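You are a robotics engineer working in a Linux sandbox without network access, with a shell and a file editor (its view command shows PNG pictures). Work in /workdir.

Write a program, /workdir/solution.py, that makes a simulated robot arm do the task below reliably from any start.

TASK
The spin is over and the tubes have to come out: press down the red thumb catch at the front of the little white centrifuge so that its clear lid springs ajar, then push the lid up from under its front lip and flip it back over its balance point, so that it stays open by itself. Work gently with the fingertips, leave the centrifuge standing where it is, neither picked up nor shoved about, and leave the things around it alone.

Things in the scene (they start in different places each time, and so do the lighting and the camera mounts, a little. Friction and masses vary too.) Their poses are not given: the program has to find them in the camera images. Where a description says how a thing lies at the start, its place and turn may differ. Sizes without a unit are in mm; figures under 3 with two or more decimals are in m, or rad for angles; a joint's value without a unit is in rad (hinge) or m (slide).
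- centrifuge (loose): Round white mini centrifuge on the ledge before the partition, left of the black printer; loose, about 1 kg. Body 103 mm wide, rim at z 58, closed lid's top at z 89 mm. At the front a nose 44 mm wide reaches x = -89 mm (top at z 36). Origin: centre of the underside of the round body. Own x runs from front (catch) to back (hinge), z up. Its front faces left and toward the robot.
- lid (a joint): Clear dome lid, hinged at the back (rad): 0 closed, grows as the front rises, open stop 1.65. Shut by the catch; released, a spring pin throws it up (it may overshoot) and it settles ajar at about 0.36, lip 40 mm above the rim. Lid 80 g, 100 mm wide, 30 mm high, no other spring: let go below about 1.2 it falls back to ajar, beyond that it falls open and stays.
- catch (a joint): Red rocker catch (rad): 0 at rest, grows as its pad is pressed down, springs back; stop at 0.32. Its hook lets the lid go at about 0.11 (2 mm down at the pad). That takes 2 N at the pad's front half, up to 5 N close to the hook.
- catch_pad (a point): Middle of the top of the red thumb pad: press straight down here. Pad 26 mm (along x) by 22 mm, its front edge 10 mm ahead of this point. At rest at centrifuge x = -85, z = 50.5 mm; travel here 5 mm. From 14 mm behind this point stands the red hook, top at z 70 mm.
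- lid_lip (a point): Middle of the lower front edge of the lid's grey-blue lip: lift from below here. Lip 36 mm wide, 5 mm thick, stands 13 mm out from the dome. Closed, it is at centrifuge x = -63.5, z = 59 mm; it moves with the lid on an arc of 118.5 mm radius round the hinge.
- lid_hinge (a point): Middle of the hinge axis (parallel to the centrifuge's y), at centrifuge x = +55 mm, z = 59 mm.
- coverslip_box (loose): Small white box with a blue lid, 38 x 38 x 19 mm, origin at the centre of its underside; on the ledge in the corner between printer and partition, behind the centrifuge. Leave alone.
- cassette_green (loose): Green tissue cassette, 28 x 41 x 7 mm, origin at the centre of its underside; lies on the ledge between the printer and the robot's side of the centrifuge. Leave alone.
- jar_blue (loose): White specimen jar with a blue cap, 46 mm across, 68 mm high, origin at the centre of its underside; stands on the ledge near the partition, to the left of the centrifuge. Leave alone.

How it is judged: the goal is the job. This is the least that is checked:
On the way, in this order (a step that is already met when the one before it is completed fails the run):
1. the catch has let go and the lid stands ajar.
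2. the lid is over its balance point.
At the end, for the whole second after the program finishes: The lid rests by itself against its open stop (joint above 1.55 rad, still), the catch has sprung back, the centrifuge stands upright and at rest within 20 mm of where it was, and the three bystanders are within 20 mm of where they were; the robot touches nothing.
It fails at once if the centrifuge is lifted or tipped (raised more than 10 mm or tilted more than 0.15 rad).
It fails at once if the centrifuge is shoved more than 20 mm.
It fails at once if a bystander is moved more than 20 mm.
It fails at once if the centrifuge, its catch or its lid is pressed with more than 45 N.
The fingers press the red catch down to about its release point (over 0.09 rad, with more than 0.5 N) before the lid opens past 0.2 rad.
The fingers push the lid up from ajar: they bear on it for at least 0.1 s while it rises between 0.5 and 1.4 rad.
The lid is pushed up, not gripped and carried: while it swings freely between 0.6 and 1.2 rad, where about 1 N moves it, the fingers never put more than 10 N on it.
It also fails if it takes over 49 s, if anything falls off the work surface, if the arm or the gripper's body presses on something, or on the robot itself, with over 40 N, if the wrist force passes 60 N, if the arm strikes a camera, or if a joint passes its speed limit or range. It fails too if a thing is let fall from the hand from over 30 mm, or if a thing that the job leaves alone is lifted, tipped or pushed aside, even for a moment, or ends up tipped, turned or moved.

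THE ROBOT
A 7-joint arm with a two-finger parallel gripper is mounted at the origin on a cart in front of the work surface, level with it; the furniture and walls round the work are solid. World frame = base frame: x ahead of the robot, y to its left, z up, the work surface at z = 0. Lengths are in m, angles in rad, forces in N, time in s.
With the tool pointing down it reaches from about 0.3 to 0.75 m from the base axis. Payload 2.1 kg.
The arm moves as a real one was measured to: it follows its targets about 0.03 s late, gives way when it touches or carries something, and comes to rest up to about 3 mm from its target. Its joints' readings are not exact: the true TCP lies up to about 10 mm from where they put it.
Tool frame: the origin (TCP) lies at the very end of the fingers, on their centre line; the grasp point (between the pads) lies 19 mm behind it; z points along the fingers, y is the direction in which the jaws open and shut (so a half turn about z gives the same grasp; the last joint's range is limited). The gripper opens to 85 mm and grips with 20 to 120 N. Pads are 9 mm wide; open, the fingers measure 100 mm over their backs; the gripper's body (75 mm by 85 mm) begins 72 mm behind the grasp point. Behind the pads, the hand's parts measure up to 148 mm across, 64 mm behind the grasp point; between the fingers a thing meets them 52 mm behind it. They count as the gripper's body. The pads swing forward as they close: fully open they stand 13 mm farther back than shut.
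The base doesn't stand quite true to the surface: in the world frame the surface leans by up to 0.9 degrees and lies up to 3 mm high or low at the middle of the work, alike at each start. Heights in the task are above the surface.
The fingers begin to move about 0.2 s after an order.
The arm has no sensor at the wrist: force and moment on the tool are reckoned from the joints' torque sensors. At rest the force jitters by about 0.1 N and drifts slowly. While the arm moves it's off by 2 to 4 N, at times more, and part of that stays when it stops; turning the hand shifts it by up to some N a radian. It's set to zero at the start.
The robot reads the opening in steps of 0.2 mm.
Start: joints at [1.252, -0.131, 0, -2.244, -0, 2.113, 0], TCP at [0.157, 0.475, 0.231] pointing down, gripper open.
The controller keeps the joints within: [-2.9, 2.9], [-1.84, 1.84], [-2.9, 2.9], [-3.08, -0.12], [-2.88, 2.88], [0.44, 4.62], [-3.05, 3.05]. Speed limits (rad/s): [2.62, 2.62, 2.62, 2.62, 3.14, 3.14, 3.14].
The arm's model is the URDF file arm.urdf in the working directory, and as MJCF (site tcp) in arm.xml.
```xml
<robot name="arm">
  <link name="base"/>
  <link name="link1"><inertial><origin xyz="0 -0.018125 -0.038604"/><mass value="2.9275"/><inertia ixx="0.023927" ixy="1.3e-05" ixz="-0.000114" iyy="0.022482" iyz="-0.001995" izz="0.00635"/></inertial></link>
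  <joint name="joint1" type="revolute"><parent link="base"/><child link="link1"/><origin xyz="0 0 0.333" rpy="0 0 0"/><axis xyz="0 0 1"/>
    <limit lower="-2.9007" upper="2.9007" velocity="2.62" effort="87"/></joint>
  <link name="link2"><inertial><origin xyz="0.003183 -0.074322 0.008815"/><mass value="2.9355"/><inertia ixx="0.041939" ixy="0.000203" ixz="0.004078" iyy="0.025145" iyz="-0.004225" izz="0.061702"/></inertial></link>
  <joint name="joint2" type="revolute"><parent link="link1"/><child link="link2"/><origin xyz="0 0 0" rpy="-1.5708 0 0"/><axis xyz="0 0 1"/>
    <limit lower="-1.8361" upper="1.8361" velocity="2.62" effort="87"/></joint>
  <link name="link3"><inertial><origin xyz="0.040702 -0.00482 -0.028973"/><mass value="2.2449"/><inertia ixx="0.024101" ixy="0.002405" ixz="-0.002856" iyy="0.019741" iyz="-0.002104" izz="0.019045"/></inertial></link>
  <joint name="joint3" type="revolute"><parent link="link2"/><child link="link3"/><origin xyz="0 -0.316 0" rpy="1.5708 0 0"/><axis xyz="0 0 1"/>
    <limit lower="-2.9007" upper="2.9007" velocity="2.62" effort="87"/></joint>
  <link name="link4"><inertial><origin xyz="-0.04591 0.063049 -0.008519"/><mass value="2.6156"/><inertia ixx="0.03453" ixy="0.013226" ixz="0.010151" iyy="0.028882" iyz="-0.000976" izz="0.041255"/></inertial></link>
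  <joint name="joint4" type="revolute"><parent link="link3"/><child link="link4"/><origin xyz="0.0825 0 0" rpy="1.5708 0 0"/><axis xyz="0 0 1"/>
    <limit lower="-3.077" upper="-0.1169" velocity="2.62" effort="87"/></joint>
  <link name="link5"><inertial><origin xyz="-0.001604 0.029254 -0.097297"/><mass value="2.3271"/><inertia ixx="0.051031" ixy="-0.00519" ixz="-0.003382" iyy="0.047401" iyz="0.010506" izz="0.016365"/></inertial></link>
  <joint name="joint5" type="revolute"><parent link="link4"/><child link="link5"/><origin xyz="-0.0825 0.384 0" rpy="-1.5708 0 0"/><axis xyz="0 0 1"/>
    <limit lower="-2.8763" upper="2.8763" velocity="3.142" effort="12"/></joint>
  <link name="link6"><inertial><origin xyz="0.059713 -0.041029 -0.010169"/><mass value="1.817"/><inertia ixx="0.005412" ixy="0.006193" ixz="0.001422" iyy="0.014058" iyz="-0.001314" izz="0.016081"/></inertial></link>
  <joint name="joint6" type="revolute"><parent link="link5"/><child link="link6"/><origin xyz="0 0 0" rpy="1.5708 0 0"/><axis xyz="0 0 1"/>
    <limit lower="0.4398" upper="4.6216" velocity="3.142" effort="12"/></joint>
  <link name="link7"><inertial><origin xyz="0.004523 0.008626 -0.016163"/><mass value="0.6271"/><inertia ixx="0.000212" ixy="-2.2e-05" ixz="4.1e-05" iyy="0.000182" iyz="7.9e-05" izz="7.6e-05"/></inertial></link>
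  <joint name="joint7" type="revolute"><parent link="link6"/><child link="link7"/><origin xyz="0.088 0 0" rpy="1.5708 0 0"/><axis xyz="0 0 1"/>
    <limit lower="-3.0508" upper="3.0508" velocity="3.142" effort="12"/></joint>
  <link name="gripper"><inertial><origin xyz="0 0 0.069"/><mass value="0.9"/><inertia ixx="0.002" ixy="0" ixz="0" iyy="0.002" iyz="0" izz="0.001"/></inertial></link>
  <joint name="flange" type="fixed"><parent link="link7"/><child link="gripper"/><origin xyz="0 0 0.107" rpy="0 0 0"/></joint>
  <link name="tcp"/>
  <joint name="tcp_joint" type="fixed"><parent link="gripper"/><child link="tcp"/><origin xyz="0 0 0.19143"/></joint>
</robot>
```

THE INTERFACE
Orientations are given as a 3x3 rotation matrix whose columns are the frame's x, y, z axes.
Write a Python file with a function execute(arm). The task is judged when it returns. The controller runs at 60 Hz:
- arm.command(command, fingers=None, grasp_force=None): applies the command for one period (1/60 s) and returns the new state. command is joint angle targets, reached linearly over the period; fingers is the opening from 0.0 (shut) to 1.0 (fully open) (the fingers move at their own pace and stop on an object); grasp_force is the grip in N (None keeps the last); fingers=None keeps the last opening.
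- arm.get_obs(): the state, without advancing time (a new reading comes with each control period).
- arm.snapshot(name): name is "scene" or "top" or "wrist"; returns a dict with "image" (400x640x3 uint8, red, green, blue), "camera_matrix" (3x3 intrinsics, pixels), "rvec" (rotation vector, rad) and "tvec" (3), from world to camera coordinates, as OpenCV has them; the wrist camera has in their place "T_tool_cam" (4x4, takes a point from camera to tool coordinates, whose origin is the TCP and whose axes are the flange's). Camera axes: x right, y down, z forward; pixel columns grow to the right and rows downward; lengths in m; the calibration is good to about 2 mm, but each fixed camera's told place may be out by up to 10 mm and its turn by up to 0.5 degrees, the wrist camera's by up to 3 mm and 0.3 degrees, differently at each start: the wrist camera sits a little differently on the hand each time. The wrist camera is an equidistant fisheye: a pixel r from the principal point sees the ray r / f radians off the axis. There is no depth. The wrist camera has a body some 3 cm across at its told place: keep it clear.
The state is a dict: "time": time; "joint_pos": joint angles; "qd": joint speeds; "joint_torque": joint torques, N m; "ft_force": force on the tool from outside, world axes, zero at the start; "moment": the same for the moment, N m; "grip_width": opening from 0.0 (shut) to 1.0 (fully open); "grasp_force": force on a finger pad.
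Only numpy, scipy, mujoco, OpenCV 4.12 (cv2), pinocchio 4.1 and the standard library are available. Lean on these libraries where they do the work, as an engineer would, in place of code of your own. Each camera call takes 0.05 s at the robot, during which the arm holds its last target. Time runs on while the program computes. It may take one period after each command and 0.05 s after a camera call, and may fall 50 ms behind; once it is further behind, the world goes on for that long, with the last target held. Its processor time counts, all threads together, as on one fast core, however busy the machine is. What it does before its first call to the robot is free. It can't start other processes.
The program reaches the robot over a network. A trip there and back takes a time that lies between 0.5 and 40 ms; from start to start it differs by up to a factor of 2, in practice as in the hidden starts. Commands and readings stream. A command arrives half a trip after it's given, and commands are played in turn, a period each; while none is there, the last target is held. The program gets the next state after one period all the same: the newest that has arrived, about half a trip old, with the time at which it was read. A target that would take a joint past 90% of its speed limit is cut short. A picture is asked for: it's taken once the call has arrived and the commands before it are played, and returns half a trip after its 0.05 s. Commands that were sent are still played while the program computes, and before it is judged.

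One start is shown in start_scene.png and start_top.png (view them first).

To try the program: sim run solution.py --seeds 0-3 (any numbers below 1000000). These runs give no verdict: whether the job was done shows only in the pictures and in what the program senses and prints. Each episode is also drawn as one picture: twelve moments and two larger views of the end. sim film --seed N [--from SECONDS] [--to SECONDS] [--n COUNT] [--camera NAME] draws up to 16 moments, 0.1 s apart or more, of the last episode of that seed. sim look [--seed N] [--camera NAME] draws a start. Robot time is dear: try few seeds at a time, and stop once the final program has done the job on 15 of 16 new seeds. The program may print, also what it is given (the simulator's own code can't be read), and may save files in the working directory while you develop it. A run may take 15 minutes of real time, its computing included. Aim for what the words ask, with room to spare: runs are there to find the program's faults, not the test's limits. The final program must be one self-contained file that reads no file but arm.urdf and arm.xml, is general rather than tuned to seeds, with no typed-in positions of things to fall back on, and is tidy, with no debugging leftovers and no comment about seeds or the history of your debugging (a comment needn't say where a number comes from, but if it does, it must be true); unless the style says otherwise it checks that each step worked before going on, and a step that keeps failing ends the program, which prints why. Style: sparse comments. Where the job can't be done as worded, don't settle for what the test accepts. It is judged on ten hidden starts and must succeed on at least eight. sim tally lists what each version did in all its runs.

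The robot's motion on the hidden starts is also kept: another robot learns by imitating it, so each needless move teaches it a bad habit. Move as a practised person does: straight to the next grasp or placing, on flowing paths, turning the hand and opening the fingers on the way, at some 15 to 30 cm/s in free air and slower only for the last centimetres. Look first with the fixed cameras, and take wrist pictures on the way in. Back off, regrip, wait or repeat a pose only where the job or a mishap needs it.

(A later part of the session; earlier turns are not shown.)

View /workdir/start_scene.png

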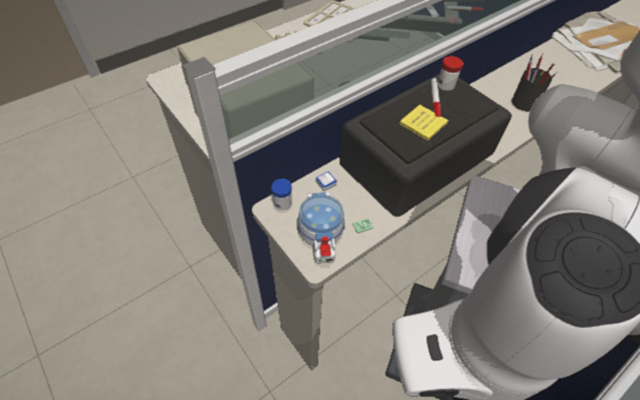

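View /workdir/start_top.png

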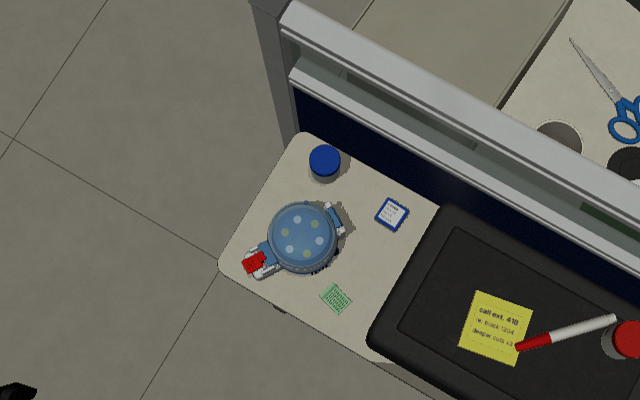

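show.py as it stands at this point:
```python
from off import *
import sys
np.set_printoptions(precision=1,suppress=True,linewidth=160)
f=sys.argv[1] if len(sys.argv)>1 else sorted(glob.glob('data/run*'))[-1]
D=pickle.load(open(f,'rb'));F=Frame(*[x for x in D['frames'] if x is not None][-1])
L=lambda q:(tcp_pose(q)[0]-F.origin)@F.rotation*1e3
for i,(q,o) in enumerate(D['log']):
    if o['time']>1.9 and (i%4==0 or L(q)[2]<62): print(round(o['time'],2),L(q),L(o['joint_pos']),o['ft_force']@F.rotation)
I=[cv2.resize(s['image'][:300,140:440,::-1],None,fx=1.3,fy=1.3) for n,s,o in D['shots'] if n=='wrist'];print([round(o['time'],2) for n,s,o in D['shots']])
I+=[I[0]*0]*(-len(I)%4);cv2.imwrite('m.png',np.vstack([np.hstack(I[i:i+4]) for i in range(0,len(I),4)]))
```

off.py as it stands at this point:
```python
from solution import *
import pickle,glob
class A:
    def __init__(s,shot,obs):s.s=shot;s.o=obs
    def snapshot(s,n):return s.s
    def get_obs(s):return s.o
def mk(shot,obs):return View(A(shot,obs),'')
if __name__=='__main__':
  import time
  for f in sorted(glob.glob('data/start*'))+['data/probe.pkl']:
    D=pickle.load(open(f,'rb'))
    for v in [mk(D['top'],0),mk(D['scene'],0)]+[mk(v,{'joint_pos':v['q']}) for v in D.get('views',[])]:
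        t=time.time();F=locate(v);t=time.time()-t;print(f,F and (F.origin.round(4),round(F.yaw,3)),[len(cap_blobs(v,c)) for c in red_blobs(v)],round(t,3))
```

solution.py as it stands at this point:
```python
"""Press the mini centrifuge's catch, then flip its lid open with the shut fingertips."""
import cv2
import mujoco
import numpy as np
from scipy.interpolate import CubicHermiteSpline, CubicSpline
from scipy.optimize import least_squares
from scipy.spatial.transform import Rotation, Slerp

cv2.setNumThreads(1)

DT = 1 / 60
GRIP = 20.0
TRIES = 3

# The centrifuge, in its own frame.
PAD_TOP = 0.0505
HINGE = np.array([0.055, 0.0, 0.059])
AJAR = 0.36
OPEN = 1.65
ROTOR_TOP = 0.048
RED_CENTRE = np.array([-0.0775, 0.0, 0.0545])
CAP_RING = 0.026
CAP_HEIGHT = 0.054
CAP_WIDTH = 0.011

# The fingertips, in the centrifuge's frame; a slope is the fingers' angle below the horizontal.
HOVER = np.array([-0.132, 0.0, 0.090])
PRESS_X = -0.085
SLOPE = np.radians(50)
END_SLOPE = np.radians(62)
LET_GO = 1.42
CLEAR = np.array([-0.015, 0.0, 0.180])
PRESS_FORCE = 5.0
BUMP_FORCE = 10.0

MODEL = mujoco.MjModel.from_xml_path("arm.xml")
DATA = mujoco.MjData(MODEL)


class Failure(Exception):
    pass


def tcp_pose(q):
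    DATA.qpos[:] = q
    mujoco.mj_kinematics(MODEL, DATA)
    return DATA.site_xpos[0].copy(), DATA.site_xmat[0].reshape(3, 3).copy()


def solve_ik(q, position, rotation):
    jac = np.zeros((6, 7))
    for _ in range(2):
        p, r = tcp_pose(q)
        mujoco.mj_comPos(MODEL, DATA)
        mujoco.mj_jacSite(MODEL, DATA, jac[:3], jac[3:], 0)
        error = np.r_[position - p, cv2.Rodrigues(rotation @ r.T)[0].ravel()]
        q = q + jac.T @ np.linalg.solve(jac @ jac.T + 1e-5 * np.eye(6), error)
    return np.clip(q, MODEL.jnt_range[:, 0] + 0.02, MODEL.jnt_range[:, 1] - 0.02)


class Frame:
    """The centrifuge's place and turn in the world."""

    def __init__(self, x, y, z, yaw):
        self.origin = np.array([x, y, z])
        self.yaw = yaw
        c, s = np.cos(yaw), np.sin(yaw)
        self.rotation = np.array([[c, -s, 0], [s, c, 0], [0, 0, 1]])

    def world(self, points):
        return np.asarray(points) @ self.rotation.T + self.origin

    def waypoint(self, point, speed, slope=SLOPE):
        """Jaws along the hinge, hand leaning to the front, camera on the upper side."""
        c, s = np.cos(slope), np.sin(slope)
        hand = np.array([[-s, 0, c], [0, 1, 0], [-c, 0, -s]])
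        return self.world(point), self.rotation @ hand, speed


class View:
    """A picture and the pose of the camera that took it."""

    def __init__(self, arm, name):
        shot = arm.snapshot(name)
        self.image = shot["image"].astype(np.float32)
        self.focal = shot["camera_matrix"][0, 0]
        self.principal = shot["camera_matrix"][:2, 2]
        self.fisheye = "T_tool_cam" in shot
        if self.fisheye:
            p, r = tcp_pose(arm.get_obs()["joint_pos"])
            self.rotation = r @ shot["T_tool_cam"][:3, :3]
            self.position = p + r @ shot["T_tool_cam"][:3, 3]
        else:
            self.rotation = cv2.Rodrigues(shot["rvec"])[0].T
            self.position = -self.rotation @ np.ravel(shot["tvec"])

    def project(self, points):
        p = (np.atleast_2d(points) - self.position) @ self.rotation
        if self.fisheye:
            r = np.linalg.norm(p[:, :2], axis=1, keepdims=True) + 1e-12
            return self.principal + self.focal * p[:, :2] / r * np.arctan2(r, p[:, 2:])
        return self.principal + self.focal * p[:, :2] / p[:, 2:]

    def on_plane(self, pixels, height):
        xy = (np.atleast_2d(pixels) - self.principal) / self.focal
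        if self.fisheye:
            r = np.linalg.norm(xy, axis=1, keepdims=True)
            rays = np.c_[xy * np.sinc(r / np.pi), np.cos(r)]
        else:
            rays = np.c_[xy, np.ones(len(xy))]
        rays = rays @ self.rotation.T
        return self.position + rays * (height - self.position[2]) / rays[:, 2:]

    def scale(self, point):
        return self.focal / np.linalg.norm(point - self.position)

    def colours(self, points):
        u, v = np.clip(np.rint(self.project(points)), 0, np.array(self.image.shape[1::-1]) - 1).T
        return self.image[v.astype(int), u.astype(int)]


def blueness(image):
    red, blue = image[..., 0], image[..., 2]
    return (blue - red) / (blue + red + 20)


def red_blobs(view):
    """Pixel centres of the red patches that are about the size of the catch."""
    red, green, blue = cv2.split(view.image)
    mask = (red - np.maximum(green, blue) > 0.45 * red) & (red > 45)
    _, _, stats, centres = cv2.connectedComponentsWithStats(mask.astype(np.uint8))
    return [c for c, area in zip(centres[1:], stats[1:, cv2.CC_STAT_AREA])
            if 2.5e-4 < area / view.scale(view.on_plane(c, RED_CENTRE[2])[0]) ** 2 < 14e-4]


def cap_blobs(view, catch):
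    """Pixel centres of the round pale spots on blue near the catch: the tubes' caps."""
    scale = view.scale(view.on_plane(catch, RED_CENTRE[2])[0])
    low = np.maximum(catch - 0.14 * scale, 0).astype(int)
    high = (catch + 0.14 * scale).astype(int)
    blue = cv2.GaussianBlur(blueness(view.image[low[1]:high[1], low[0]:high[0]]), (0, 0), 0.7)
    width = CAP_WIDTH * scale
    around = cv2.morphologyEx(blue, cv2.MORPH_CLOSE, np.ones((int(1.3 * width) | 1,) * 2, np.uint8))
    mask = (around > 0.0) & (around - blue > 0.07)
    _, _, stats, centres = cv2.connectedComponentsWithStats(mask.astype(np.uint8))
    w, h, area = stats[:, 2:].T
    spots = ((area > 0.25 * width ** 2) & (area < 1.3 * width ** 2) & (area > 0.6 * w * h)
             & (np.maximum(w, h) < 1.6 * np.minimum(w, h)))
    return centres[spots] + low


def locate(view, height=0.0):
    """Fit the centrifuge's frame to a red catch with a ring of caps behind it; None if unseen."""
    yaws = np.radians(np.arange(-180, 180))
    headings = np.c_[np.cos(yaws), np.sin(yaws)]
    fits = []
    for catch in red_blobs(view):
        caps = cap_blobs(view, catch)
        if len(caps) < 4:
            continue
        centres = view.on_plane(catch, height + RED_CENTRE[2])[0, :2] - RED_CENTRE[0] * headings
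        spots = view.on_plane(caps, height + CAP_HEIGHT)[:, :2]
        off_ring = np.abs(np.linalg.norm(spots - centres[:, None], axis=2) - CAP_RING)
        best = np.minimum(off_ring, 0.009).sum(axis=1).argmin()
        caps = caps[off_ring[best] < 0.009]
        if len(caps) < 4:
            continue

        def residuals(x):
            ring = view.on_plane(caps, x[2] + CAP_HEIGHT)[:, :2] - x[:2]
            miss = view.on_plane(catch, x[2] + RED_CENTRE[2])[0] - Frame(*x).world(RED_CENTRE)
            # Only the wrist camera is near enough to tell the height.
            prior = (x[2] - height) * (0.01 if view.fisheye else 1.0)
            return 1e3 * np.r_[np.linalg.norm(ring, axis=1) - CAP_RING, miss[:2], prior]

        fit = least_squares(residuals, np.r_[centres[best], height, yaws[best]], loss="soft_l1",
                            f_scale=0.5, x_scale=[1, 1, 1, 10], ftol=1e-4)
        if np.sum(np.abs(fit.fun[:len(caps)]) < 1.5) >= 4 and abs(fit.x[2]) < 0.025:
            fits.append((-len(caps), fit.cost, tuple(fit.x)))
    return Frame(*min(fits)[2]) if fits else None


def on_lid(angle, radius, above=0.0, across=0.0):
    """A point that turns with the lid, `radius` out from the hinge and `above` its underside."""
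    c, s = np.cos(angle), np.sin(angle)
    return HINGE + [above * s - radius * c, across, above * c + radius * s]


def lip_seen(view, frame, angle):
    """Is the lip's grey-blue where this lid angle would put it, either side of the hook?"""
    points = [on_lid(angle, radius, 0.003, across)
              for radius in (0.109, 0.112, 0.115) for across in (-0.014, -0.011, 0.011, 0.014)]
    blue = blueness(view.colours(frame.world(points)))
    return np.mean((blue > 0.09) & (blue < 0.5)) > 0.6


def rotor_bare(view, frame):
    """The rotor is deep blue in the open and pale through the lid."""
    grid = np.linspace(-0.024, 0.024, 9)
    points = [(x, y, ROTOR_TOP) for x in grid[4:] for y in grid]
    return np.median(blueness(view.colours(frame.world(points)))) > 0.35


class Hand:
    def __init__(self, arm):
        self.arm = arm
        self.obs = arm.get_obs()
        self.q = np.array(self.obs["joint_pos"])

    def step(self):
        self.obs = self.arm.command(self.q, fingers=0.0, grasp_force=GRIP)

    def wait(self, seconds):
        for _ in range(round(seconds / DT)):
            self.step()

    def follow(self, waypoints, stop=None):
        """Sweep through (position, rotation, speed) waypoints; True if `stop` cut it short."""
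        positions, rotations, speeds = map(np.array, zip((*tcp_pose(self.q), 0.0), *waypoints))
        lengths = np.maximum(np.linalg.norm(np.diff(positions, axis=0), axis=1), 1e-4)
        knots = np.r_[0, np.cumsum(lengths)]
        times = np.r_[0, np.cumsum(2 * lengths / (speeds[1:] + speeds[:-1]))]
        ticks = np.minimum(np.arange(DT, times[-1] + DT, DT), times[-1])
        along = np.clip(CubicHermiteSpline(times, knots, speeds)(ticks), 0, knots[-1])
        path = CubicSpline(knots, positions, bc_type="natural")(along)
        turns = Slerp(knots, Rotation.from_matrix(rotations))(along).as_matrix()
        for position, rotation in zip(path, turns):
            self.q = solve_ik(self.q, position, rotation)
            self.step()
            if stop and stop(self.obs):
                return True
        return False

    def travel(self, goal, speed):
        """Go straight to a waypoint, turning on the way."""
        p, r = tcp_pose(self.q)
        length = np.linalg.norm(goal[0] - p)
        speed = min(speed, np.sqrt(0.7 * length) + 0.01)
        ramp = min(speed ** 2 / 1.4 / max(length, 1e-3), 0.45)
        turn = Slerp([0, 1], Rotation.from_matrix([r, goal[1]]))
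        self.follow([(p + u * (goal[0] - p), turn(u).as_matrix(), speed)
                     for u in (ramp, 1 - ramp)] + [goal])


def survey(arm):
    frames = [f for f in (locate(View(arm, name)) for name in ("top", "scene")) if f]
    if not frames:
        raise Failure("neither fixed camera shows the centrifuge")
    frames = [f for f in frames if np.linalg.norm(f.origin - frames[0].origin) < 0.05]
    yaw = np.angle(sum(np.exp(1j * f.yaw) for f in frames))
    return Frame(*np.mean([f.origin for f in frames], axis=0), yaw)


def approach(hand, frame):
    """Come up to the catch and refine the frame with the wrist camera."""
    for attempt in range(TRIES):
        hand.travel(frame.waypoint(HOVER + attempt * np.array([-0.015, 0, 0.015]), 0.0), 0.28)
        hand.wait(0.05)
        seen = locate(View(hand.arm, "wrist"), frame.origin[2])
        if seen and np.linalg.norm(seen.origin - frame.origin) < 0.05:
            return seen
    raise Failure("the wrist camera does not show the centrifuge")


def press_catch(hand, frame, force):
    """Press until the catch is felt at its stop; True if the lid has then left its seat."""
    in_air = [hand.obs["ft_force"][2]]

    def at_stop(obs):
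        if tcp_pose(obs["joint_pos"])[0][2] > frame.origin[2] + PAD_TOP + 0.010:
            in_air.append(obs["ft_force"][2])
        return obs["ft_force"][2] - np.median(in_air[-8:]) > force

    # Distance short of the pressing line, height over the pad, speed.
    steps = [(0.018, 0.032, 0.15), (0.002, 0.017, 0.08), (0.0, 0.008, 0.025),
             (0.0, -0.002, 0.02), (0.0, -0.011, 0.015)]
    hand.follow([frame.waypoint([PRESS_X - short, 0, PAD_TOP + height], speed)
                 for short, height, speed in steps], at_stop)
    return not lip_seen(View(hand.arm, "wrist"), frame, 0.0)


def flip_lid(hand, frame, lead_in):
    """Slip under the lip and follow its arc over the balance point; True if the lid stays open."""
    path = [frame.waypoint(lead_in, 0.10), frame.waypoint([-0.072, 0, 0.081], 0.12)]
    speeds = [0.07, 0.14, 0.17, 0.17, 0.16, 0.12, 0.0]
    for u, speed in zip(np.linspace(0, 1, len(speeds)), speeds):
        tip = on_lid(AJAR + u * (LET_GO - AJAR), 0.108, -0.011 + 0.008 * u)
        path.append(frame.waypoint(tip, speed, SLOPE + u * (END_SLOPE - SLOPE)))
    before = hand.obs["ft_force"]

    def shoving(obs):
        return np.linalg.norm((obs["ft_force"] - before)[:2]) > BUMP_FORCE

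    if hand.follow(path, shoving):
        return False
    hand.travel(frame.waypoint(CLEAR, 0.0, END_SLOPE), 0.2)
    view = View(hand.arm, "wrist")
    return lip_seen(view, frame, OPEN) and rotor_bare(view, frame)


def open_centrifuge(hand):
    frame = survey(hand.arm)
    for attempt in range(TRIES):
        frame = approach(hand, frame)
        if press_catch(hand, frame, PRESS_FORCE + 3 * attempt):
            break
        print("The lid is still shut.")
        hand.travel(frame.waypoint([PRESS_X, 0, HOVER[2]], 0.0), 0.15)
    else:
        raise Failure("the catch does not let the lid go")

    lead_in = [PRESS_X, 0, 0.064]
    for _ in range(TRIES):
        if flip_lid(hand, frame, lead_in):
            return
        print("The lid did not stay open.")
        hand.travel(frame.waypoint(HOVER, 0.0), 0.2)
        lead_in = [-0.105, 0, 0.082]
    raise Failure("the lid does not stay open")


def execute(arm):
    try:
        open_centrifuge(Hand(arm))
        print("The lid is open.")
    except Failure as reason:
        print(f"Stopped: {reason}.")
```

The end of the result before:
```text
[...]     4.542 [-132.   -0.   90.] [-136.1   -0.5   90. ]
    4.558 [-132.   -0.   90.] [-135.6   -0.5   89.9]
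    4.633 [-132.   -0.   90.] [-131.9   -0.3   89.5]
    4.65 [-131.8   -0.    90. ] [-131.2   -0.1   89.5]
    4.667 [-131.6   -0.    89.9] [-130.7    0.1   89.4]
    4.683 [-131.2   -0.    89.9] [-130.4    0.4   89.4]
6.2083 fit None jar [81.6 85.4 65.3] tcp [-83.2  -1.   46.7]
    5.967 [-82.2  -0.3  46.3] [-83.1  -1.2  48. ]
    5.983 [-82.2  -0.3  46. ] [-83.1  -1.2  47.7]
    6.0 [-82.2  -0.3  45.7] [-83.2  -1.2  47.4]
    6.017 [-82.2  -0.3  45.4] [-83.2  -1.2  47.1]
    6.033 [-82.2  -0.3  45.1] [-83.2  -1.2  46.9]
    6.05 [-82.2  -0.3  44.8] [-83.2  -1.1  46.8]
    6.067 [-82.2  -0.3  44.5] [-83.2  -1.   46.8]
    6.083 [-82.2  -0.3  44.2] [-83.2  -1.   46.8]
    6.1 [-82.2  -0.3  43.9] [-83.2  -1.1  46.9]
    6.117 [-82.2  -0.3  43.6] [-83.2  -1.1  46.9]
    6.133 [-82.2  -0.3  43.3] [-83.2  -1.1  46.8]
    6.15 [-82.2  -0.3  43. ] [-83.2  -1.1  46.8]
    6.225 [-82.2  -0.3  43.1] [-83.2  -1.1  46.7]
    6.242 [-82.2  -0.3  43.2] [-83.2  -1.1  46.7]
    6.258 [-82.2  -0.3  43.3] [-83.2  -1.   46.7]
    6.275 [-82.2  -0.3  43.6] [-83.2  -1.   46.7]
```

```bash
cd /workdir; python3 - <<'E'
s=open('solution.py').read()
s=s.replace('''        shot = arm.snapshot(name)
''','''        before = arm.get_obs()
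        shot = arm.snapshot(name)
        after = arm.get_obs()
''').replace('''            p, r = tcp_pose(arm.get_obs()["joint_pos"])
''','''            # The picture dates from the start of the camera call.
            early = SHOT_TIME / max(after["time"] - before["time"], SHOT_TIME)
            p, r = tcp_pose(early * before["joint_pos"] + (1 - early) * after["joint_pos"])
''').replace("DT = 1 / 60\n","DT = 1 / 60\nSHOT_TIME = 0.05\n")
open('solution.py','w').write(s)
s=open('off.py').read().replace("def get_obs(s):return s.o","def get_obs(s):return s.o")
E
cat solution.py tail.py > dev.py; sim run dev.py --seeds 100-103 | grep -v drawn; python3 stats.py 4
```

```bash
cd /workdir; cat solution.py
```

```text
seed 100: ran (6.94 s)
  peaks (forces smoothed over 0.04 s; joint_speed as a share of its limit): {'wrist_N': 6.09, 'joint_speed': 0.23}
  printed:
    The lid is open.
    data/run_219852065.pkl [[0.4414, 0.1156, 0.0, -1.2633], [0.4474, 0.1279, -0.0, -1.2732], [0.4482, 0.1305, -0.0051, -1.2815]]
seed 101: ran (7.08 s)
  peaks (forces smoothed over 0.04 s; joint_speed as a share of its limit): {'wrist_N': 7.25, 'joint_speed': 0.31}
  printed:
    The lid is open.
    data/run_219849033.pkl [[0.4457, 0.1193, 0.0, -0.8352], [0.4507, 0.1316, -0.0, -0.8369], [0.446, 0.1207, -0.0048, -0.8499]]
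seed 102: ran (9.07 s)
  peaks (forces smoothed over 0.04 s; joint_speed as a share of its limit): {'wrist_N': 8.07, 'joint_speed': 0.24}
  printed:
    The lid is still shut.
    The lid is open.
    data/run_219851106.pkl [[0.4469, 0.1649, 0.0, -1.094], [0.4324, 0.166, -0.0001, -1.1017], [0.4403, 0.1557, -0.0053, -1.1122], [0.4411, 0.1548, -0.0066, -1.1167]]
seed 103: ran (7.13 s)
  peaks (forces smoothed over 0.04 s; joint_speed as a share of its limit): {'wrist_N': 7.7, 'joint_speed': 0.36}
  printed:
    The lid is open.
    data/run_219848939.pkl [[0.4535, 0.1355, 0.0, -0.7], [0.4491, 0.1162, -0.0001, -0.7076], [0.4526, 0.1161, -0.0049, -0.7153]]
4 run
219848939 yaw -0.72 coarse [-7.  6.  5.] low [-85.9  -0.4  47.7] dF 6.9 caps 7 shut 0.25/1.00 -0.01/0.17 open 0.25/1.00 rotor 0.17 0.49 T 5.8
219849033 yaw -0.85 coarse [-2.  5.  5.] low [-85.9  -0.4  47.4] dF 6.8 caps 6 shut 0.29/1.00 -0.02/0.25 open 0.29/1.00 rotor 0.19 0.64 T 5.7
219851106 yaw -1.12 coarse [-7.  2.  5.] low [-85.7  -1.1  50.9] dF 7.0 caps 7 shut 0.28/1.00 0.28/0.75 open 0.29/1.00 rotor 0.18 0.61 T 7.7
219852065 yaw -1.28 coarse [ 7. -6.  5.] low [-85.5  -1.   48.4] dF 6.6 caps 7 shut 0.22/1.00 -0.04/0.17 open 0.18/1.00 rotor 0.15 0.49 T 5.6
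```

```text
"""Press the mini centrifuge's catch, then flip its lid open with the shut fingertips."""
import cv2
import mujoco
import numpy as np
from scipy.interpolate import CubicHermiteSpline, CubicSpline
from scipy.optimize import least_squares
from scipy.spatial.transform import Rotation, Slerp

cv2.setNumThreads(1)

DT = 1 / 60
SHOT_TIME = 0.05
GRIP = 20.0
TRIES = 3

# The centrifuge, in its own frame.
PAD_TOP = 0.0505
HINGE = np.array([0.055, 0.0, 0.059])
AJAR = 0.36
OPEN = 1.65
ROTOR_TOP = 0.048
RED_CENTRE = np.array([-0.0775, 0.0, 0.0545])
CAP_RING = 0.026
CAP_HEIGHT = 0.054
CAP_WIDTH = 0.011

# The fingertips, in the centrifuge's frame; a slope is the fingers' angle below the horizontal.
HOVER = np.array([-0.132, 0.0, 0.090])
PRESS_X = -0.085
SLOPE = np.radians(50)
END_SLOPE = np.radians(62)
LET_GO = 1.42
CLEAR = np.array([-0.015, 0.0, 0.180])
PRESS_FORCE = 5.0
BUMP_FORCE = 10.0

MODEL = mujoco.MjModel.from_xml_path("arm.xml")
DATA = mujoco.MjData(MODEL)


class Failure(Exception):
    pass


def tcp_pose(q):
    DATA.qpos[:] = q
    mujoco.mj_kinematics(MODEL, DATA)
    return DATA.site_xpos[0].copy(), DATA.site_xmat[0].reshape(3, 3).copy()


def solve_ik(q, position, rotation):
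    jac = np.zeros((6, 7))
    for _ in range(2):
        p, r = tcp_pose(q)
        mujoco.mj_comPos(MODEL, DATA)
        mujoco.mj_jacSite(MODEL, DATA, jac[:3], jac[3:], 0)
        error = np.r_[position - p, cv2.Rodrigues(rotation @ r.T)[0].ravel()]
        q = q + jac.T @ np.linalg.solve(jac @ jac.T + 1e-5 * np.eye(6), error)
    return np.clip(q, MODEL.jnt_range[:, 0] + 0.02, MODEL.jnt_range[:, 1] - 0.02)


class Frame:
    """The centrifuge's place and turn in the world."""

    def __init__(self, x, y, z, yaw):
        self.origin = np.array([x, y, z])
        self.yaw = yaw
        c, s = np.cos(yaw), np.sin(yaw)
        self.rotation = np.array([[c, -s, 0], [s, c, 0], [0, 0, 1]])

    def world(self, points):
        return np.asarray(points) @ self.rotation.T + self.origin

    def waypoint(self, point, speed, slope=SLOPE):
        """Jaws along the hinge, hand leaning to the front, camera on the upper side."""
        c, s = np.cos(slope), np.sin(slope)
        hand = np.array([[-s, 0, c], [0, 1, 0], [-c, 0, -s]])
        return self.world(point), self.rotation @ hand, speed


class View:
    """A picture and the pose of the camera that took it."""

    def __init__(self, arm, name):
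        before = arm.get_obs()
        shot = arm.snapshot(name)
        after = arm.get_obs()
        self.image = shot["image"].astype(np.float32)
        self.focal = shot["camera_matrix"][0, 0]
        self.principal = shot["camera_matrix"][:2, 2]
        self.fisheye = "T_tool_cam" in shot
        if self.fisheye:
            # The picture dates from the start of the camera call.
            early = SHOT_TIME / max(after["time"] - before["time"], SHOT_TIME)
            p, r = tcp_pose(early * before["joint_pos"] + (1 - early) * after["joint_pos"])
            self.rotation = r @ shot["T_tool_cam"][:3, :3]
            self.position = p + r @ shot["T_tool_cam"][:3, 3]
        else:
            self.rotation = cv2.Rodrigues(shot["rvec"])[0].T
            self.position = -self.rotation @ np.ravel(shot["tvec"])

    def project(self, points):
        p = (np.atleast_2d(points) - self.position) @ self.rotation
        if self.fisheye:
            r = np.linalg.norm(p[:, :2], axis=1, keepdims=True) + 1e-12
            return self.principal + self.focal * p[:, :2] / r * np.arctan2(r, p[:, 2:])
        return self.principal + self.focal * p[:, :2] / p[:, 2:]

    def on_plane(self, pixels, height):
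        xy = (np.atleast_2d(pixels) - self.principal) / self.focal
        if self.fisheye:
            r = np.linalg.norm(xy, axis=1, keepdims=True)
            rays = np.c_[xy * np.sinc(r / np.pi), np.cos(r)]
        else:
            rays = np.c_[xy, np.ones(len(xy))]
        rays = rays @ self.rotation.T
        return self.position + rays * (height - self.position[2]) / rays[:, 2:]

    def scale(self, point):
        return self.focal / np.linalg.norm(point - self.position)

    def colours(self, points):
        u, v = np.clip(np.rint(self.project(points)), 0, np.array(self.image.shape[1::-1]) - 1).T
        return self.image[v.astype(int), u.astype(int)]


def blueness(image):
    red, blue = image[..., 0], image[..., 2]
    return (blue - red) / (blue + red + 20)


def red_blobs(view):
    """Pixel centres of the red patches that are about the size of the catch."""
    red, green, blue = cv2.split(view.image)
    mask = (red - np.maximum(green, blue) > 0.45 * red) & (red > 45)
    _, _, stats, centres = cv2.connectedComponentsWithStats(mask.astype(np.uint8))
    return [c for c, area in zip(centres[1:], stats[1:, cv2.CC_STAT_AREA])
            if 2.5e-4 < area / view.scale(view.on_plane(c, RED_CENTRE[2])[0]) ** 2 < 14e-4]


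def cap_blobs(view, catch):
    """Pixel centres of the round pale spots on blue near the catch: the tubes' caps."""
    scale = view.scale(view.on_plane(catch, RED_CENTRE[2])[0])
    low = np.maximum(catch - 0.14 * scale, 0).astype(int)
    high = (catch + 0.14 * scale).astype(int)
    blue = cv2.GaussianBlur(blueness(view.image[low[1]:high[1], low[0]:high[0]]), (0, 0), 0.7)
    width = CAP_WIDTH * scale
    around = cv2.morphologyEx(blue, cv2.MORPH_CLOSE, np.ones((int(1.3 * width) | 1,) * 2, np.uint8))
    mask = (around > 0.0) & (around - blue > 0.07)
    _, _, stats, centres = cv2.connectedComponentsWithStats(mask.astype(np.uint8))
    w, h, area = stats[:, 2:].T
    spots = ((area > 0.25 * width ** 2) & (area < 1.3 * width ** 2) & (area > 0.6 * w * h)
             & (np.maximum(w, h) < 1.6 * np.minimum(w, h)))
    return centres[spots] + low


def locate(view, height=0.0):
    """Fit the centrifuge's frame to a red catch with a ring of caps behind it; None if unseen."""
    yaws = np.radians(np.arange(-180, 180))
    headings = np.c_[np.cos(yaws), np.sin(yaws)]
    fits = []
    for catch in red_blobs(view):
        caps = cap_blobs(view, catch)
        if len(caps) < 4:
            continue
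        centres = view.on_plane(catch, height + RED_CENTRE[2])[0, :2] - RED_CENTRE[0] * headings
        spots = view.on_plane(caps, height + CAP_HEIGHT)[:, :2]
        off_ring = np.abs(np.linalg.norm(spots - centres[:, None], axis=2) - CAP_RING)
        best = np.minimum(off_ring, 0.009).sum(axis=1).argmin()
        caps = caps[off_ring[best] < 0.009]
        if len(caps) < 4:
            continue

        def residuals(x):
            ring = view.on_plane(caps, x[2] + CAP_HEIGHT)[:, :2] - x[:2]
            miss = view.on_plane(catch, x[2] + RED_CENTRE[2])[0] - Frame(*x).world(RED_CENTRE)
            # Only the wrist camera is near enough to tell the height.
            prior = (x[2] - height) * (0.01 if view.fisheye else 1.0)
            return 1e3 * np.r_[np.linalg.norm(ring, axis=1) - CAP_RING, miss[:2], prior]

        fit = least_squares(residuals, np.r_[centres[best], height, yaws[best]], loss="soft_l1",
                            f_scale=0.5, x_scale=[1, 1, 1, 10], ftol=1e-4)
        if np.sum(np.abs(fit.fun[:len(caps)]) < 1.5) >= 4 and abs(fit.x[2]) < 0.025:
            fits.append((-len(caps), fit.cost, tuple(fit.x)))
    return Frame(*min(fits)[2]) if fits else None


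def on_lid(angle, radius, above=0.0, across=0.0):
    """A point that turns with the lid, `radius` out from the hinge and `above` its underside."""
    c, s = np.cos(angle), np.sin(angle)
    return HINGE + [above * s - radius * c, across, above * c + radius * s]


def lip_seen(view, frame, angle):
    """Is the lip's grey-blue where this lid angle would put it, either side of the hook?"""
    points = [on_lid(angle, radius, 0.003, across)
              for radius in (0.109, 0.112, 0.115) for across in (-0.014, -0.011, 0.011, 0.014)]
    blue = blueness(view.colours(frame.world(points)))
    return np.mean((blue > 0.09) & (blue < 0.5)) > 0.6


def rotor_bare(view, frame):
    """The rotor is deep blue in the open and pale through the lid."""
    grid = np.linspace(-0.024, 0.024, 9)
    points = [(x, y, ROTOR_TOP) for x in grid[4:] for y in grid]
    return np.median(blueness(view.colours(frame.world(points)))) > 0.35


class Hand:
    def __init__(self, arm):
        self.arm = arm
        self.obs = arm.get_obs()
        self.q = np.array(self.obs["joint_pos"])

    def step(self):
        self.obs = self.arm.command(self.q, fingers=0.0, grasp_force=GRIP)

    def wait(self, seconds):
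        for _ in range(round(seconds / DT)):
            self.step()

    def follow(self, waypoints, stop=None):
        """Sweep through (position, rotation, speed) waypoints; True if `stop` cut it short."""
        positions, rotations, speeds = map(np.array, zip((*tcp_pose(self.q), 0.0), *waypoints))
        lengths = np.maximum(np.linalg.norm(np.diff(positions, axis=0), axis=1), 1e-4)
        knots = np.r_[0, np.cumsum(lengths)]
        times = np.r_[0, np.cumsum(2 * lengths / (speeds[1:] + speeds[:-1]))]
        ticks = np.minimum(np.arange(DT, times[-1] + DT, DT), times[-1])
        along = np.clip(CubicHermiteSpline(times, knots, speeds)(ticks), 0, knots[-1])
        path = CubicSpline(knots, positions, bc_type="natural")(along)
        turns = Slerp(knots, Rotation.from_matrix(rotations))(along).as_matrix()
        for position, rotation in zip(path, turns):
            self.q = solve_ik(self.q, position, rotation)
            self.step()
            if stop and stop(self.obs):
                return True
        return False

    def travel(self, goal, speed):
        """Go straight to a waypoint, turning on the way."""
        p, r = tcp_pose(self.q)
        length = np.linalg.norm(goal[0] - p)
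        speed = min(speed, np.sqrt(0.7 * length) + 0.01)
        ramp = min(speed ** 2 / 1.4 / max(length, 1e-3), 0.45)
        turn = Slerp([0, 1], Rotation.from_matrix([r, goal[1]]))
        self.follow([(p + u * (goal[0] - p), turn(u).as_matrix(), speed)
                     for u in (ramp, 1 - ramp)] + [goal])


def survey(arm):
    frames = [f for f in (locate(View(arm, name)) for name in ("top", "scene")) if f]
    if not frames:
        raise Failure("neither fixed camera shows the centrifuge")
    frames = [f for f in frames if np.linalg.norm(f.origin - frames[0].origin) < 0.05]
    yaw = np.angle(sum(np.exp(1j * f.yaw) for f in frames))
    return Frame(*np.mean([f.origin for f in frames], axis=0), yaw)


def approach(hand, frame):
    """Come up to the catch and refine the frame with the wrist camera."""
    for attempt in range(TRIES):
        hand.travel(frame.waypoint(HOVER + attempt * np.array([-0.015, 0, 0.015]), 0.0), 0.28)
        hand.wait(0.05)
        seen = locate(View(hand.arm, "wrist"), frame.origin[2])
        if seen and np.linalg.norm(seen.origin - frame.origin) < 0.05:
            return seen
    raise Failure("the wrist camera does not show the centrifuge")


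def press_catch(hand, frame, force):
    """Press until the catch is felt at its stop; True if the lid has then left its seat."""
    in_air = [hand.obs["ft_force"][2]]

    def at_stop(obs):
        if tcp_pose(obs["joint_pos"])[0][2] > frame.origin[2] + PAD_TOP + 0.010:
            in_air.append(obs["ft_force"][2])
        return obs["ft_force"][2] - np.median(in_air[-8:]) > force

    # Distance short of the pressing line, height over the pad, speed.
    steps = [(0.018, 0.032, 0.15), (0.002, 0.017, 0.08), (0.0, 0.008, 0.025),
             (0.0, -0.002, 0.02), (0.0, -0.011, 0.015)]
    hand.follow([frame.waypoint([PRESS_X - short, 0, PAD_TOP + height], speed)
                 for short, height, speed in steps], at_stop)
    return not lip_seen(View(hand.arm, "wrist"), frame, 0.0)


def flip_lid(hand, frame, lead_in):
    """Slip under the lip and follow its arc over the balance point; True if the lid stays open."""
    path = [frame.waypoint(lead_in, 0.10), frame.waypoint([-0.072, 0, 0.081], 0.12)]
    speeds = [0.07, 0.14, 0.17, 0.17, 0.16, 0.12, 0.0]
    for u, speed in zip(np.linspace(0, 1, len(speeds)), speeds):
        tip = on_lid(AJAR + u * (LET_GO - AJAR), 0.108, -0.011 + 0.008 * u)
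        path.append(frame.waypoint(tip, speed, SLOPE + u * (END_SLOPE - SLOPE)))
    before = hand.obs["ft_force"]

    def shoving(obs):
        return np.linalg.norm((obs["ft_force"] - before)[:2]) > BUMP_FORCE

    if hand.follow(path, shoving):
        return False
    hand.travel(frame.waypoint(CLEAR, 0.0, END_SLOPE), 0.2)
    view = View(hand.arm, "wrist")
    return lip_seen(view, frame, OPEN) and rotor_bare(view, frame)


def open_centrifuge(hand):
    frame = survey(hand.arm)
    for attempt in range(TRIES):
        frame = approach(hand, frame)
        if press_catch(hand, frame, PRESS_FORCE + 3 * attempt):
            break
        print("The lid is still shut.")
        hand.travel(frame.waypoint([PRESS_X, 0, HOVER[2]], 0.0), 0.15)
    else:
        raise Failure("the catch does not let the lid go")

    lead_in = [PRESS_X, 0, 0.064]
    for _ in range(TRIES):
        if flip_lid(hand, frame, lead_in):
            return
        print("The lid did not stay open.")
        hand.travel(frame.waypoint(HOVER, 0.0), 0.2)
        lead_in = [-0.105, 0, 0.082]
    raise Failure("the lid does not stay open")


def execute(arm):
    try:
        open_centrifuge(Hand(arm))
        print("The lid is open.")
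    except Failure as reason:
        print(f"Stopped: {reason}.")
```

```bash
cd /workdir; python3 show.py data/run_219851106.pkl | awk '($1>2.2 && $1<3.4)|| ($1>4.5 && $1<5.4)' | cut -c1-90
```

View /workdir/m.png

```text
2.25 [-113.    -0.6   88. ] [-117.5   -0.4   89.2] [ 0.5 -0.3  0. ]
2.32 [-104.4   -0.8   84. ] [-109.4   -0.8   86.3] [ 0.6 -0.7  0.5]
2.38 [-96.3  -0.8  78.8] [-100.5   -1.2   82.3] [1.  0.5 0.5]
2.45 [-90.9  -0.8  73.4] [-92.2  -1.5  77.2] [ 0.7 -0.4 -0.1]
2.52 [-87.9  -0.7  68.3] [-86.7  -1.6  71.3] [-0.1 -0.1 -0.7]
2.58 [-86.7  -0.7  64. ] [-84.8  -1.5  65.7] [ 0.8  0.2 -0.2]
2.63 [-86.3  -0.7  61.5] [-85.   -1.7  62. ] [ 0.9  0.6 -0.7]
2.65 [-86.3  -0.7  60.9] [-85.2  -1.7  61. ] [ 0.5  0.5 -0.2]
2.67 [-86.2  -0.7  60.3] [-85.4  -1.8  60.1] [0.6 1.4 0.1]
2.68 [-86.2  -0.7  59.9] [-85.6  -1.9  59.3] [ 0.3  1.4 -0.3]
2.7 [-86.1  -0.7  59.4] [-85.7  -2.   58.6] [ 0.   1.2 -0.1]
2.72 [-86.1  -0.7  59. ] [-85.8  -2.   58.1] [-0.2  1.   0.1]
2.73 [-86.1  -0.7  58.6] [-85.9  -2.   57.7] [-0.5  0.7  0.2]
2.75 [-86.1  -0.7  58.2] [-86.   -2.   57.4] [-0.5  0.8  0.3]
2.77 [-86.1  -0.7  57.8] [-86.   -1.9  57.1] [-0.3  1.   0.3]
2.78 [-86.1  -0.7  57.4] [-86.   -1.9  57. ] [-0.   0.8  1. ]
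2.8 [-86.1  -0.7  57. ] [-86.   -1.8  56.9] [-0.1  0.5  1.6]
2.82 [-86.   -0.7  56.6] [-86.   -1.8  56.9] [-0.2  0.3  2. ]
2.83 [-86.   -0.7  56.2] [-86.   -1.8  56.9] [-0.3  0.1  2.3]
2.85 [-86.   -0.7  55.8] [-86.   -1.8  56.9] [-0.4  0.2  2.3]
2.87 [-86.   -0.7  55.5] [-86.   -1.9  56.8] [-0.5  0.1  2.4]
2.88 [-86.1  -0.7  55.1] [-86.   -1.9  56.8] [-0.7  0.1  2.5]
2.9 [-86.1  -0.7  54.7] [-86.   -1.9  56.6] [-0.7  0.2  3. ]
2.92 [-86.1  -0.7  54.3] [-86.   -1.9  56.5] [-0.9 -0.1  3.2]
2.93 [-86.1  -0.7  54. ] [-86.1  -1.9  56.2] [-1.1 -0.4  3.4]
2.95 [-86.1  -0.7  53.6] [-86.2  -1.9  55.9] [-1.1 -0.6  3.2]
2.97 [-86.1  -0.7  53.2] [-86.2  -1.9  55.5] [-1.1 -0.6  3.7]
2.98 [-86.1  -0.7  52.9] [-86.3  -1.9  55.1] [-0.8 -0.4  4.2]
3.0 [-86.1  -0.7  52.5] [-86.4  -1.9  54.7] [-1.2 -0.4  4.4]
3.02 [-86.1  -0.7  52.1] [-86.5  -1.9  54.2] [-1.4 -1.   4.7]
3.09 [-86.1  -0.7  52.2] [-86.8  -1.8  52.4] [-1.6 -1.2  4. ]
3.11 [-86.1  -0.7  52.5] [-86.8  -1.8  52.2] [-1.3 -1.2  3.3]
3.12 [-86.1  -0.7  53. ] [-86.8  -1.8  52.1] [-1.2 -1.3  3.3]
3.14 [-86.1  -0.7  53.7] [-86.9  -1.7  52.1] [-1.  -1.6  3.2]
3.16 [-86.1  -0.7  54.6] [-86.9  -1.7  52.2] [-0.4 -1.4  3.2]
3.17 [-86.1  -0.7  55.6] [-86.9  -1.6  52.4] [-0.3 -1.4  3.3]
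3.19 [-86.1  -0.7  56.9] [-86.9  -1.5  52.7] [-0.4 -1.3  3. ]
3.21 [-86.1  -0.7  58.4] [-86.8  -1.4  53.2] [-0.5 -1.7  2.1]
3.23 [-86.1  -0.7  60. ] [-86.7  -1.3  53.8] [-0.4 -1.7  1.4]
3.24 [-86.1  -0.7  61.9] [-86.6  -1.2  54.7] [ 0.4 -1.8  0.5]
3.31 [-86.1  -0.7  71.1] [-86.1  -0.1  61.1] [ 1.1  0.4 -1.3]
3.38 [-86.2  -0.7  80.5] [-85.7   1.9  71.8] [ 0.6  1.5 -1.2]
4.51 [-109.9   -0.1   85.5] [-115.4   -0.4   86.7] [0.5 0.3 0.6]
4.58 [-101.1    0.    81.5] [-106.2    0.1   84. ] [-0.9  1.3  1.3]
4.64 [-93.6   0.   76.2] [-96.6   0.2  79.9] [1.1 1.3 0.5]
4.71 [-88.8   0.   70.8] [-88.9  -0.3  74.6] [1.7 1.2 0.1]
4.78 [-86.4  -0.   65.8] [-84.7  -0.9  68.6] [ 1.   1.2 -0.7]
4.84 [-85.4  -0.   61.8] [-83.9  -1.1  63.1] [ 1.   1.2 -0.8]
4.86 [-85.3  -0.   61. ] [-84.   -1.1  61.9] [ 0.6  2.1 -0.7]
4.88 [-85.2  -0.   60.2] [-84.1  -1.2  60.8] [ 0.5  1.5 -0.4]
4.89 [-85.1  -0.   59.6] [-84.3  -1.2  59.8] [ 0.6  1.3 -0.2]
4.91 [-85.  -0.  59.] [-84.4  -1.3  58.8] [0.4 1.1 0.1]
4.92 [-85.   -0.   58.6] [-84.6  -1.3  58. ] [ 0.5  1.1 -0. ]
4.94 [-85.    0.   58.1] [-84.6  -1.3  57.3] [0.5 1.1 0. ]
4.96 [-85.    0.   57.7] [-84.7  -1.3  56.8] [0.2 1.2 1.7]
4.97 [-84.9   0.   57.3] [-84.7  -1.2  56.4] [-0.7  1.1  2.1]
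4.99 [-84.9   0.   56.9] [-84.8  -1.2  56.2] [-0.7  0.7  2.1]
5.01 [-84.9   0.   56.5] [-84.8  -1.1  56.1] [-0.6  0.4  2.2]
5.03 [-84.9   0.   56.1] [-84.9  -1.1  56.1] [-0.3  0.4  2.2]
5.04 [-84.9   0.   55.7] [-84.9  -1.1  56.1] [-0.1  0.2  2.4]
5.06 [-84.9   0.   55.3] [-84.9  -1.1  56.1] [-0.1  0.6  2.5]
5.08 [-84.9   0.   54.9] [-84.9  -1.1  56.1] [-0.   0.3  2.5]
5.09 [-84.9   0.   54.5] [-84.9  -1.1  56.1] [-0.4  0.6  2.5]
5.11 [-84.9   0.   54.2] [-84.9  -1.1  56. ] [-0.5  0.5  2.7]
5.12 [-84.9   0.   53.8] [-84.9  -1.1  55.9] [-0.4  0.7  3. ]
5.14 [-84.9   0.   53.4] [-84.9  -1.1  55.7] [-0.6  0.7  3.1]
5.16 [-84.9   0.   53. ] [-85.   -1.2  55.4] [-0.9  0.6  3.1]
5.17 [-84.9   0.   52.6] [-85.1  -1.2  55.1] [-1.2  0.4  3. ]
5.19 [-84.9   0.   52.3] [-85.2  -1.2  54.7] [-1.2  0.7  3.2]
5.21 [-84.9   0.   51.9] [-85.2  -1.2  54.3] [-1.2  0.5  2.9]
5.22 [-84.9   0.   51.6] [-85.3  -1.2  53.9] [-1.4  0.4  3.3]
5.24 [-84.9   0.   51.2] [-85.4  -1.2  53.4] [-1.5  1.   3. ]
5.26 [-84.9   0.   50.8] [-85.5  -1.2  52.9] [-1.8  0.7  2.8]
5.28 [-85.    0.   50.5] [-85.5  -1.2  52.5] [-2.3  0.6  3.3]
5.29 [-85.    0.   50.1] [-85.6  -1.2  52. ] [-2.5  0.5  3. ]
5.31 [-85.    0.   49.8] [-85.6  -1.2  51.6] [-2.4  0.4  3. ]
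5.33 [-85.    0.   49.4] [-85.6  -1.1  51.2] [-2.3  0.2  3.6]
5.34 [-85.    0.   49.1] [-85.7  -1.1  50.9] [-3.6 -0.5  8.8]
```

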